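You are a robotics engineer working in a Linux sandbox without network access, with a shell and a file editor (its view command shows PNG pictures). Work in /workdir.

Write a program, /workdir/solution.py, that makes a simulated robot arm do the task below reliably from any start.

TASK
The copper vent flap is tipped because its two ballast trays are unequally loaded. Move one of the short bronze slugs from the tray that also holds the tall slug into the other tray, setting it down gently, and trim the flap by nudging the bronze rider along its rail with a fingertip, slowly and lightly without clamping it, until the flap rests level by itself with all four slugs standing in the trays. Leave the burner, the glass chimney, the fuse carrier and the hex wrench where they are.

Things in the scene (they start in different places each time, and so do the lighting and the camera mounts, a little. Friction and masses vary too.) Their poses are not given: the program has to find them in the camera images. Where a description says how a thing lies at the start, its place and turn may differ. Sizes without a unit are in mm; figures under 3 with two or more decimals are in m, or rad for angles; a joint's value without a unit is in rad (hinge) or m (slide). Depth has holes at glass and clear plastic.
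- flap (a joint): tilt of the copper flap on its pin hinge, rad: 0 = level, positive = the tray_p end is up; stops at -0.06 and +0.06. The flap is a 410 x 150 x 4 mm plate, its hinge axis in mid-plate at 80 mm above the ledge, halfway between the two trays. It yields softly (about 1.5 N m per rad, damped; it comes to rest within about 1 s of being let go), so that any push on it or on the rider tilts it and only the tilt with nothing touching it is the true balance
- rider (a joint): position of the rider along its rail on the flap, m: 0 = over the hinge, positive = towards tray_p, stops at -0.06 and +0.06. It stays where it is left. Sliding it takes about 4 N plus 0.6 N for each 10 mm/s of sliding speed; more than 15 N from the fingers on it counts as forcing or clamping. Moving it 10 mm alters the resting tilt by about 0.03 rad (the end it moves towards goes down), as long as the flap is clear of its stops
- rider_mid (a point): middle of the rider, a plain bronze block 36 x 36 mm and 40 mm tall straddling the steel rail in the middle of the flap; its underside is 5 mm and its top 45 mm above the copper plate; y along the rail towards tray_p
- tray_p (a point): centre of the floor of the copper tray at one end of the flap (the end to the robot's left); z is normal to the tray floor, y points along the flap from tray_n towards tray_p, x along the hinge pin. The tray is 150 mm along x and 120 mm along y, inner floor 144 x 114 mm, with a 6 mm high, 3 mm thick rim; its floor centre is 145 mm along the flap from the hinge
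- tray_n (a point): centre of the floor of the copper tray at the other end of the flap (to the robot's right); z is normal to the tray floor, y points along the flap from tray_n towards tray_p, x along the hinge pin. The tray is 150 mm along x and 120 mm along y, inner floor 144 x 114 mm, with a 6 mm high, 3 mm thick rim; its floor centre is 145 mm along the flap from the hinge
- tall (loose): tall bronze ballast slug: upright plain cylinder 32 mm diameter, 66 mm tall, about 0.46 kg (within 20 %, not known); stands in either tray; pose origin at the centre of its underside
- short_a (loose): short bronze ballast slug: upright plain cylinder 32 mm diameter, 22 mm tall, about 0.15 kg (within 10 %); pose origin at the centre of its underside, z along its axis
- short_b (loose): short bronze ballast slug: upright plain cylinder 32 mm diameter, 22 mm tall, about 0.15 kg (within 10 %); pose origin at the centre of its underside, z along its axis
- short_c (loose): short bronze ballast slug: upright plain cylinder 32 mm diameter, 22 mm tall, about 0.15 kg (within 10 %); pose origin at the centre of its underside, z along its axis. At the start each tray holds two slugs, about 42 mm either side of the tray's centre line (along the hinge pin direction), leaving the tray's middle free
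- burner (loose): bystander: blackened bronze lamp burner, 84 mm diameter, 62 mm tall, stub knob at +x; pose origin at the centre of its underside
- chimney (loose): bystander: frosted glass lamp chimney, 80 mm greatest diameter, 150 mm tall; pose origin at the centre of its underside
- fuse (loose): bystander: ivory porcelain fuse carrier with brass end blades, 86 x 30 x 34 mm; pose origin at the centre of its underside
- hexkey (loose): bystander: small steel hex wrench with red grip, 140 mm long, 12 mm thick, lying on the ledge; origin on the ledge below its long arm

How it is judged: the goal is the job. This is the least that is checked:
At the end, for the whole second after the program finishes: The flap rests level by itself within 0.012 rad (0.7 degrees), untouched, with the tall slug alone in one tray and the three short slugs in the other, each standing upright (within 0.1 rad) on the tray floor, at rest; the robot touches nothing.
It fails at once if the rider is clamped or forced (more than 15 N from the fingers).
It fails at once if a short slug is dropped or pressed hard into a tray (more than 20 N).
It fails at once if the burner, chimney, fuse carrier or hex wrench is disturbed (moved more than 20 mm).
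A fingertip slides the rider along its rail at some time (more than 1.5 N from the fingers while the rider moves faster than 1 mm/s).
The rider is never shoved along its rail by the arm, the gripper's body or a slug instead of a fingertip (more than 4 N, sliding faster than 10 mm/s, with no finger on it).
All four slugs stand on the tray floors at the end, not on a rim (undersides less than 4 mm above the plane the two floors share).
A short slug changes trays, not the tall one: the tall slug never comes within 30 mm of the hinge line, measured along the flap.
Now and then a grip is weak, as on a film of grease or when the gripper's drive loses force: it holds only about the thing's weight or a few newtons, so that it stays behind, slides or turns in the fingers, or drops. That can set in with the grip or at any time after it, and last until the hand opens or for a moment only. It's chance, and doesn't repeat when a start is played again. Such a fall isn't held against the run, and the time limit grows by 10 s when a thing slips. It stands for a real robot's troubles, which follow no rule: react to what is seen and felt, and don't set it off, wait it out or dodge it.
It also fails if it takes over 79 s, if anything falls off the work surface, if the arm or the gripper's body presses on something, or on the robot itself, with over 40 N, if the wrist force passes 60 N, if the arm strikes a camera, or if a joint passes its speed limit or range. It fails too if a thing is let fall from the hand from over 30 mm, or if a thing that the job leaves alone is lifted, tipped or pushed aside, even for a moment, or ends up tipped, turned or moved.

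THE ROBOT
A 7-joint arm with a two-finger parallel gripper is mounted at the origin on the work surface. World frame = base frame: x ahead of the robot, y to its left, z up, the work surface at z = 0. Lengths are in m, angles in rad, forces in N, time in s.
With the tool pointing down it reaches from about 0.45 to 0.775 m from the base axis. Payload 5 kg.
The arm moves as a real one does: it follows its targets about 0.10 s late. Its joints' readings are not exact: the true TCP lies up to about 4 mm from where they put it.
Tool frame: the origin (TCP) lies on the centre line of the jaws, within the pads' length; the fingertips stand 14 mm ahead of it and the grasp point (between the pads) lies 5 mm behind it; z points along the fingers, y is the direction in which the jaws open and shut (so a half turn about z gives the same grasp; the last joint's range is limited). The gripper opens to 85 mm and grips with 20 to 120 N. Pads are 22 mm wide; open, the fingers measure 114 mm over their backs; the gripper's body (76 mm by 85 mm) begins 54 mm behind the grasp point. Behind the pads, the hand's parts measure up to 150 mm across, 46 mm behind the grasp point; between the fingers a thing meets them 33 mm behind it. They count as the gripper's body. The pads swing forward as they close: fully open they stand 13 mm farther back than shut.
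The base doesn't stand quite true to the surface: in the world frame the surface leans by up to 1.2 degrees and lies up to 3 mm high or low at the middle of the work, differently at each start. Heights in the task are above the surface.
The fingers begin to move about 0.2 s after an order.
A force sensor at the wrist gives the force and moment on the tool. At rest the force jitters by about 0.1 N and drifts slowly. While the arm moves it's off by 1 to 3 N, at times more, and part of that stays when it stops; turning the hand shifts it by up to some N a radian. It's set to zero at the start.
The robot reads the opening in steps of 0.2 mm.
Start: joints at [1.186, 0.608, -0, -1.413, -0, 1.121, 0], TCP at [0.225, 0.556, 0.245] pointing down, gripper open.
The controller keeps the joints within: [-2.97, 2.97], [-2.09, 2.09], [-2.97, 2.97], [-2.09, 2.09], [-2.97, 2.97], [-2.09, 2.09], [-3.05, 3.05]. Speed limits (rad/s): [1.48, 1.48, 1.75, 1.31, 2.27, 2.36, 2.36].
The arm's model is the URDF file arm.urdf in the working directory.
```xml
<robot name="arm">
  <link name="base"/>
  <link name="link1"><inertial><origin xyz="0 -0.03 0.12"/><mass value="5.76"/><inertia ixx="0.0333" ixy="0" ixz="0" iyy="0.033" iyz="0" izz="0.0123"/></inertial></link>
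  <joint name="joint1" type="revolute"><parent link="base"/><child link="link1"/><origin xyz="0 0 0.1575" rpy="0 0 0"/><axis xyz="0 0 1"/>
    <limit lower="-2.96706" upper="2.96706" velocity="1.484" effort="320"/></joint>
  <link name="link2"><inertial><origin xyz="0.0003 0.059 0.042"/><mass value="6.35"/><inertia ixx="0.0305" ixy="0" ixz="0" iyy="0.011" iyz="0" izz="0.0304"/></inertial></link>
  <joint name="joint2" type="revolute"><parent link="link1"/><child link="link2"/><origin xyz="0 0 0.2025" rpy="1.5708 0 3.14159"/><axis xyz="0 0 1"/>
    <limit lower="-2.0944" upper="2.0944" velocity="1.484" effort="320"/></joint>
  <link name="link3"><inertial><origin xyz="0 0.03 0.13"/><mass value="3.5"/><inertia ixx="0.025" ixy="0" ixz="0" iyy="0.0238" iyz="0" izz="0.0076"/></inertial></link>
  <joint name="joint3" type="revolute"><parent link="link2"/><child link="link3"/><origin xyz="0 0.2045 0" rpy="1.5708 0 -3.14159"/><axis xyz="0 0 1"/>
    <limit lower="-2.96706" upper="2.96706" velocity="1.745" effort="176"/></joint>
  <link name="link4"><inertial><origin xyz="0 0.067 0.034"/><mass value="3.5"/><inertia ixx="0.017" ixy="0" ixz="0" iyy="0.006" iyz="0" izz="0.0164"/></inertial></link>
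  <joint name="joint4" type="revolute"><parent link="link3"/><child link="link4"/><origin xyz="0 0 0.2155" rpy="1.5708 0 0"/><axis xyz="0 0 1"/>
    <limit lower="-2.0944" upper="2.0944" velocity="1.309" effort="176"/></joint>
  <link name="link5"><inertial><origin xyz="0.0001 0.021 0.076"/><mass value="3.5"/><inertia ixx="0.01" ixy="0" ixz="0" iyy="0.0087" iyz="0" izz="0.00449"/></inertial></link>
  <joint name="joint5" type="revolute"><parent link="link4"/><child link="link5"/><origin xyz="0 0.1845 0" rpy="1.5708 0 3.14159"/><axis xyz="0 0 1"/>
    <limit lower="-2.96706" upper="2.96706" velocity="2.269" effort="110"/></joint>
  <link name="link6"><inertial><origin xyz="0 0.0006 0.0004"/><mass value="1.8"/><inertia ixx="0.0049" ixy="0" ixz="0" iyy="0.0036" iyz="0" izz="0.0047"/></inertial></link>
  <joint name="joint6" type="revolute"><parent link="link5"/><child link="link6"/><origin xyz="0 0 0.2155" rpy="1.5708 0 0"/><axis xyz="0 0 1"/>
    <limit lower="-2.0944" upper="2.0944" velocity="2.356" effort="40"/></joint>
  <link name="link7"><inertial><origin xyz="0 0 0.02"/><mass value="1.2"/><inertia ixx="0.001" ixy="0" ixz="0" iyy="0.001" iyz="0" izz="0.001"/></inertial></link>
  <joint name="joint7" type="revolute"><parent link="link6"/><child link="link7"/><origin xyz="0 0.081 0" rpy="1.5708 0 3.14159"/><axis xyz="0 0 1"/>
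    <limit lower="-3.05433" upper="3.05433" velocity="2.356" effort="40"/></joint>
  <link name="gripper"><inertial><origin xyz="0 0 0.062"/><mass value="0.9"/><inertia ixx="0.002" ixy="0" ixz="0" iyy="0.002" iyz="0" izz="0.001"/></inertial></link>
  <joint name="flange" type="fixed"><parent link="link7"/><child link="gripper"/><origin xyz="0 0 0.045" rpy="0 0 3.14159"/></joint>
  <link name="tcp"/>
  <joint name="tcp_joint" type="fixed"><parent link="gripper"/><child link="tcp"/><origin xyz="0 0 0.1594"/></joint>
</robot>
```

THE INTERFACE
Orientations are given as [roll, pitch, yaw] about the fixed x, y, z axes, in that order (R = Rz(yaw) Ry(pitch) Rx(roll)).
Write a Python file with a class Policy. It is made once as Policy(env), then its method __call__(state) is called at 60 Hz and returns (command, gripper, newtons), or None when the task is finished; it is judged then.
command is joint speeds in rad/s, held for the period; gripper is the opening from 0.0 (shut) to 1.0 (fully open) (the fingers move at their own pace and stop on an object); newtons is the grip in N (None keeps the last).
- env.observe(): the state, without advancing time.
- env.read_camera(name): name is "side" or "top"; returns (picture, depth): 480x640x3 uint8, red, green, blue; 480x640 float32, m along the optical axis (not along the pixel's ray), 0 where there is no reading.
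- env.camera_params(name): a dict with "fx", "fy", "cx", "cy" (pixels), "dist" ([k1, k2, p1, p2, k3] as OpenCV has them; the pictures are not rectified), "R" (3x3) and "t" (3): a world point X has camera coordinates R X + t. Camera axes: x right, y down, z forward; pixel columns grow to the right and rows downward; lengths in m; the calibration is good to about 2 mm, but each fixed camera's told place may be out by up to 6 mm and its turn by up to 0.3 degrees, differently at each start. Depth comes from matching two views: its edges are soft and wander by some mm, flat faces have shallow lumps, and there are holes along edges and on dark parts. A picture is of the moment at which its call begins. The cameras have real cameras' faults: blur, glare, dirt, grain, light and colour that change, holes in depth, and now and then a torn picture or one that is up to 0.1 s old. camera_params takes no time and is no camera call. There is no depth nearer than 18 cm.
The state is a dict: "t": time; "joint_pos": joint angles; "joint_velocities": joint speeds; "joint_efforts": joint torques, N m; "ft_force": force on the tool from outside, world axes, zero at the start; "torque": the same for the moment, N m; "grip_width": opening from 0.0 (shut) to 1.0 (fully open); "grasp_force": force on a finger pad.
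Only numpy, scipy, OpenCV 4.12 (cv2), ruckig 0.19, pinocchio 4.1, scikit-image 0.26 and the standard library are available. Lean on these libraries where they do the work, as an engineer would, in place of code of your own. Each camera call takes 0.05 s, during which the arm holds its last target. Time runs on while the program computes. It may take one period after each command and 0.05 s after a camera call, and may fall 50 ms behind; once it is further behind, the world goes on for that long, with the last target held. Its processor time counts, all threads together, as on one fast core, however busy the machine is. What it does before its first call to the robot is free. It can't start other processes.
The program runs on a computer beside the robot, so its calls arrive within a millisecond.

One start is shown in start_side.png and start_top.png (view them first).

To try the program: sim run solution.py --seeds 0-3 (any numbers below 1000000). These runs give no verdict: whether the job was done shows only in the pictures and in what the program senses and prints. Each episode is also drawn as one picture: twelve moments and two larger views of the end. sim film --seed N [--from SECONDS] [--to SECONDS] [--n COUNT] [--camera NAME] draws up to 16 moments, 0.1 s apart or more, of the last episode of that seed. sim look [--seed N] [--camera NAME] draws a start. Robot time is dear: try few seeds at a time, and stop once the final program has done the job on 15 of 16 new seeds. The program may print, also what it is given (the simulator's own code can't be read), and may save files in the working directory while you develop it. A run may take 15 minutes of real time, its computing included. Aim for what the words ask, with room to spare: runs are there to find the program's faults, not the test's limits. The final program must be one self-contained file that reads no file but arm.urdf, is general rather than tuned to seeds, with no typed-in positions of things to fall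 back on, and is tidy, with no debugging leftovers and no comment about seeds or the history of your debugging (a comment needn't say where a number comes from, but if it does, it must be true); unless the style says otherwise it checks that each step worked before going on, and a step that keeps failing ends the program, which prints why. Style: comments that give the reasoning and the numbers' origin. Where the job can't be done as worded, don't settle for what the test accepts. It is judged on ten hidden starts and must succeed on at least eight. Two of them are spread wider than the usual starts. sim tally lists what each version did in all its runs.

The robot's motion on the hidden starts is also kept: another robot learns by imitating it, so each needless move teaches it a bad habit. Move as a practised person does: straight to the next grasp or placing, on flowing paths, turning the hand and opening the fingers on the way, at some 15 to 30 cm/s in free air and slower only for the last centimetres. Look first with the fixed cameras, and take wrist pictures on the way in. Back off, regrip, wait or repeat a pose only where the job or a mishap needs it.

View /workdir/start_side.png

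View /workdir/start_top.png

```bash
cd /workdir; ls -la; sim --help; sim run --help; sim look --help; sim film --help; nproc; python3 -V
```

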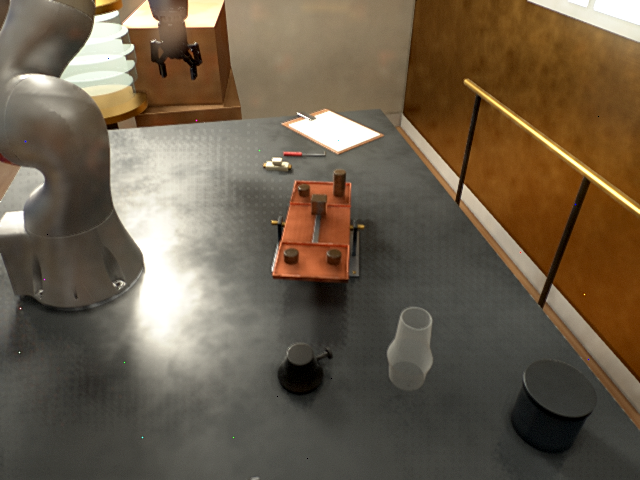

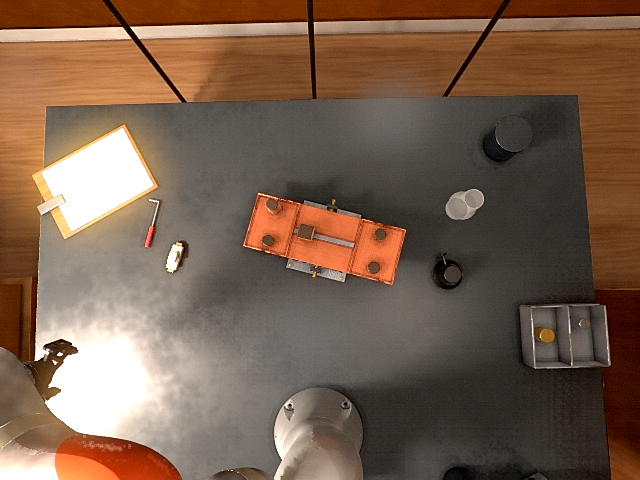

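```text
total 888
drwxr-xr-x  3 agent agent   4096 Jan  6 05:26 .
drwxr-xr-x 23 root  root    4096 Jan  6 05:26 ..
-rw-r--r--  1 agent agent   3293 Jan  1  1970 arm.urdf
drwxr-xr-x  2 agent agent   4096 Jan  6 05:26 pics
-rw-r--r--  1 agent agent 429112 Jan  1  1970 start_side.png
-rw-r--r--  1 agent agent 461981 Jan  1  1970 start_top.png
usage: sim [-h] {run,look,film,tally} ...

positional arguments:
  {run,look,film,tally}

options:
  -h, --help            show this help message and exit
usage: sim run [-h] [--seeds SEEDS] [--film] program

positional arguments:
  program

options:
  -h, --help     show this help message and exit
  --seeds SEEDS
  --film
usage: sim look [-h] [--seed SEED] [--camera CAMERA]

options:
  -h, --help       show this help message and exit
  --seed SEED
  --camera CAMERA
usage: sim film [-h] [--seed SEED] [--from START] [--to STOP] [--n N]
                [--camera CAMERA]

options:
  -h, --help       show this help message and exit
  --seed SEED
  --from START
  --to STOP
  --n N
  --camera CAMERA
4
Python 3.13.15
```

```bash
cd /workdir; mkdir -p data; cat > cap.py <<'E'
import numpy as np, pickle, time, os
class Policy:
    def __init__(s, env):
        s.env=env
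    def __call__(s, st):
        e=s.env
        d={'st':st,'par':{n:e.camera_params(n) for n in('top','side')},'top':[],'side':[]}
        for i in range(4):
            for n in('top','side'): d[n].append(e.read_camera(n))
        d['st2']=e.observe()
        k=len(os.listdir('/workdir/data'))
        pickle.dump(d,open('/workdir/data/c%d_%d.pkl'%(k,int(abs(d['par']['top']['t'][0])*1e6)),'wb'))
        print(k,d['par'],st,d['st2']['t'])
        return None
E
sim run cap.py --seeds 0-1; ls data pics; sim tally
```

```text
seed 0: ran (1.7 s)
  peaks (forces smoothed over 0.04 s; joint_speed as a share of its limit): {'wrist_N': 0.02, 'joint_speed': 0.0}
  printed:
    0 {'top': {'fx': 432.1133333333333, 'fy': 431.56666666666666, 'cx': 324.15333333333336, 'cy': 239.78666666666666, 'dist': array([-0.0562 ,  0.06441,  0.0006 ,  0.00081, -0.02084]), 'R': array([[-0.00733004, -0.99993105, -0.00917458],
           [-0.99101309,  0.00848951, -0.13349528],
           [ 0.13356396,  0.0081136 , -0.99100698]]), 't': array([-0.0227464 ,  0.55451826,  1.15943558])}, 'side': {'fx': 489.59, 'fy': 489.59, 'cx': 316.41, 'cy': 217.19, 'dist': array([0., 0., 0., 0., 0.]), 'R': array([[ 0.97756419, -0.21059256,  0.00436194],
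           [-0.11117526, -0.53343972, -0.83849993],
           [ 0.17890868,  0.81920256, -0.54488425]]), 't': array([-0.54242071,  0.12344448,  1.11255285])}} {'t': 0.0, 'joint_pos': array([ 1.18598191e+00,  6.07790169e-01,  3.44874895e-05, -1.41319281e+00,
           -1.24955228e-07,  1.12055258e+00,  3.40069908e-05]), 'joint_velocities': array([-1.81594315e-03, -6.96957672e-04, -1.49321567e-03, -4.06937755e-04,
            1.01971341e-03,  2.24613694e-03,  3.49968454e-05]), 'joint_efforts': array([-3.02525292e-01, -5.86807832e+01, -4.94159905e-01,  2.37766700e+01,
           -6.44778400e-01,  2.61363811e-02,  1.92000830e-02]), 'ft_force': array([0., 0., 0.]), 'torque': array([-0.0021255 , -0.00137485, -0.00319708]), 'grasp_force': 0.0, 'grip_width': 1.0009133489461357} 0.4
seed 1: ran (1.7 s)
  peaks (forces smoothed over 0.04 s; joint_speed as a share of its limit): {'wrist_N': 0.05, 'joint_speed': 0.0}
  printed:
    1 {'top': {'fx': 432.1133333333333, 'fy': 431.56666666666666, 'cx': 324.15333333333336, 'cy': 239.78666666666666, 'dist': array([-0.0562 ,  0.06441,  0.0006 ,  0.00081, -0.02084]), 'R': array([[-2.00407231e-02, -9.99796867e-01, -2.14331282e-03],
           [-9.91771855e-01,  2.01508804e-02, -1.26422028e-01],
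           [ 1.26439537e-01, -4.07911530e-04, -9.91974232e-01]]), 't': array([-6.84070867e-04,  5.51360288e-01,  1.18351552e+00])}, 'side': {'fx': 489.59, 'fy': 489.59, 'cx': 316.41, 'cy': 217.19, 'dist': array([0., 0., 0., 0., 0.]), 'R': array([[ 0.9724902 , -0.22960504, -0.03929809],
           [-0.1622375 , -0.54654008, -0.82156736],
           [ 0.16715802,  0.80534183, -0.56875542]]), 't': array([-0.53269394,  0.15241757,  1.11462984])}} {'t': 0.0, 'joint_pos': array([ 1.18600379e+00,  6.07810098e-01,  4.08491466e-06, -1.41321447e+00,
            6.11392860e-06,  1.12061027e+00, -9.22057073e-06]), 'joint_velocities': array([-1.46469363e-03, -3.03332925e-05,  1.68596547e-03,  9.75436612e-04,
            7.05789674e-04,  2.17818035e-04,  7.23349285e-04]), 'joint_efforts': array([-9.10215666e-01, -5.80456348e+01, -7.63611137e-01,  2.40480322e+01,
           -6.57588057e-01, -1.41358280e-02,  1.89269298e-02]), 'ft_force': array([0., 0., 0.]), 'torque': array([ 0.00315491, -0.0072183 ,  0.00213561]), 'grasp_force': 0.0, 'grip_width': 1.0009133489461357} 0.4
2 run
data:
c0_22746.pkl
c1_684.pkl

pics:
version 1, cap.py: 2 runs, on seeds 0-1; peak wrist force 0 N, highest fall 0 mm, largest shift of a thing to be left alone 0 mm
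The program as it stands hasn't run.
```

```bash
cd /workdir; sim run cap.py --seeds 2-11 | grep -E "^seed"; ls data pics
cat > view.py <<'E'
import pickle,glob,numpy as np,cv2
fs=sorted(glob.glob('data/c*.pkl'),key=lambda f:int(f.split('/c')[1].split('_')[0]))
D=[pickle.load(open(f,'rb')) for f in fs]
for n in('top','side'):
    ims=[d[n][0][0][...,::-1] for d in D]
    cv2.imwrite(f'all_{n}.png',np.vstack([np.hstack(ims[i:i+3]) for i in range(0,12,3)]))
d=D[0]
out=[]
for n,(x0,y0) in(('top',(230,170)),('side',(230,150))):
    im,z=d[n][0]
    c=im[y0:y0+140,x0:x0+190,::-1];zz=z[y0:y0+140,x0:x0+190]
    lo,hi=np.percentile(zz[zz>0],[0.2,99])
    v=cv2.applyColorMap(np.clip((zz-lo)/(hi-lo)*255,0,255).astype('u1'),cv2.COLORMAP_TURBO);v[zz==0]=0
    out.append(cv2.resize(np.hstack([c,v]),None,fx=4,fy=4,interpolation=0))
cv2.imwrite('z.png',np.vstack(out))
E
python3 view.py
```

View /workdir/all_top.png

View /workdir/all_side.png

View /workdir/z.png

```text
seed 2: ran (1.7 s)
seed 3: ran (1.7 s)
seed 4: ran (1.7 s)
seed 5: ran (1.7 s)
seed 6: ran (1.7 s)
seed 7: ran (1.7 s)
seed 8: ran (1.7 s)
seed 9: ran (1.7 s)
seed 10: ran (1.7 s)
seed 11: ran (1.7 s)
data:
c0_22746.pkl
c10_43358.pkl
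c11_628.pkl
c1_684.pkl
c2_12515.pkl
c3_12696.pkl
c4_15543.pkl
c5_34843.pkl
c6_35898.pkl
c7_17815.pkl
c8_48058.pkl
c9_4369.pkl

pics:
```

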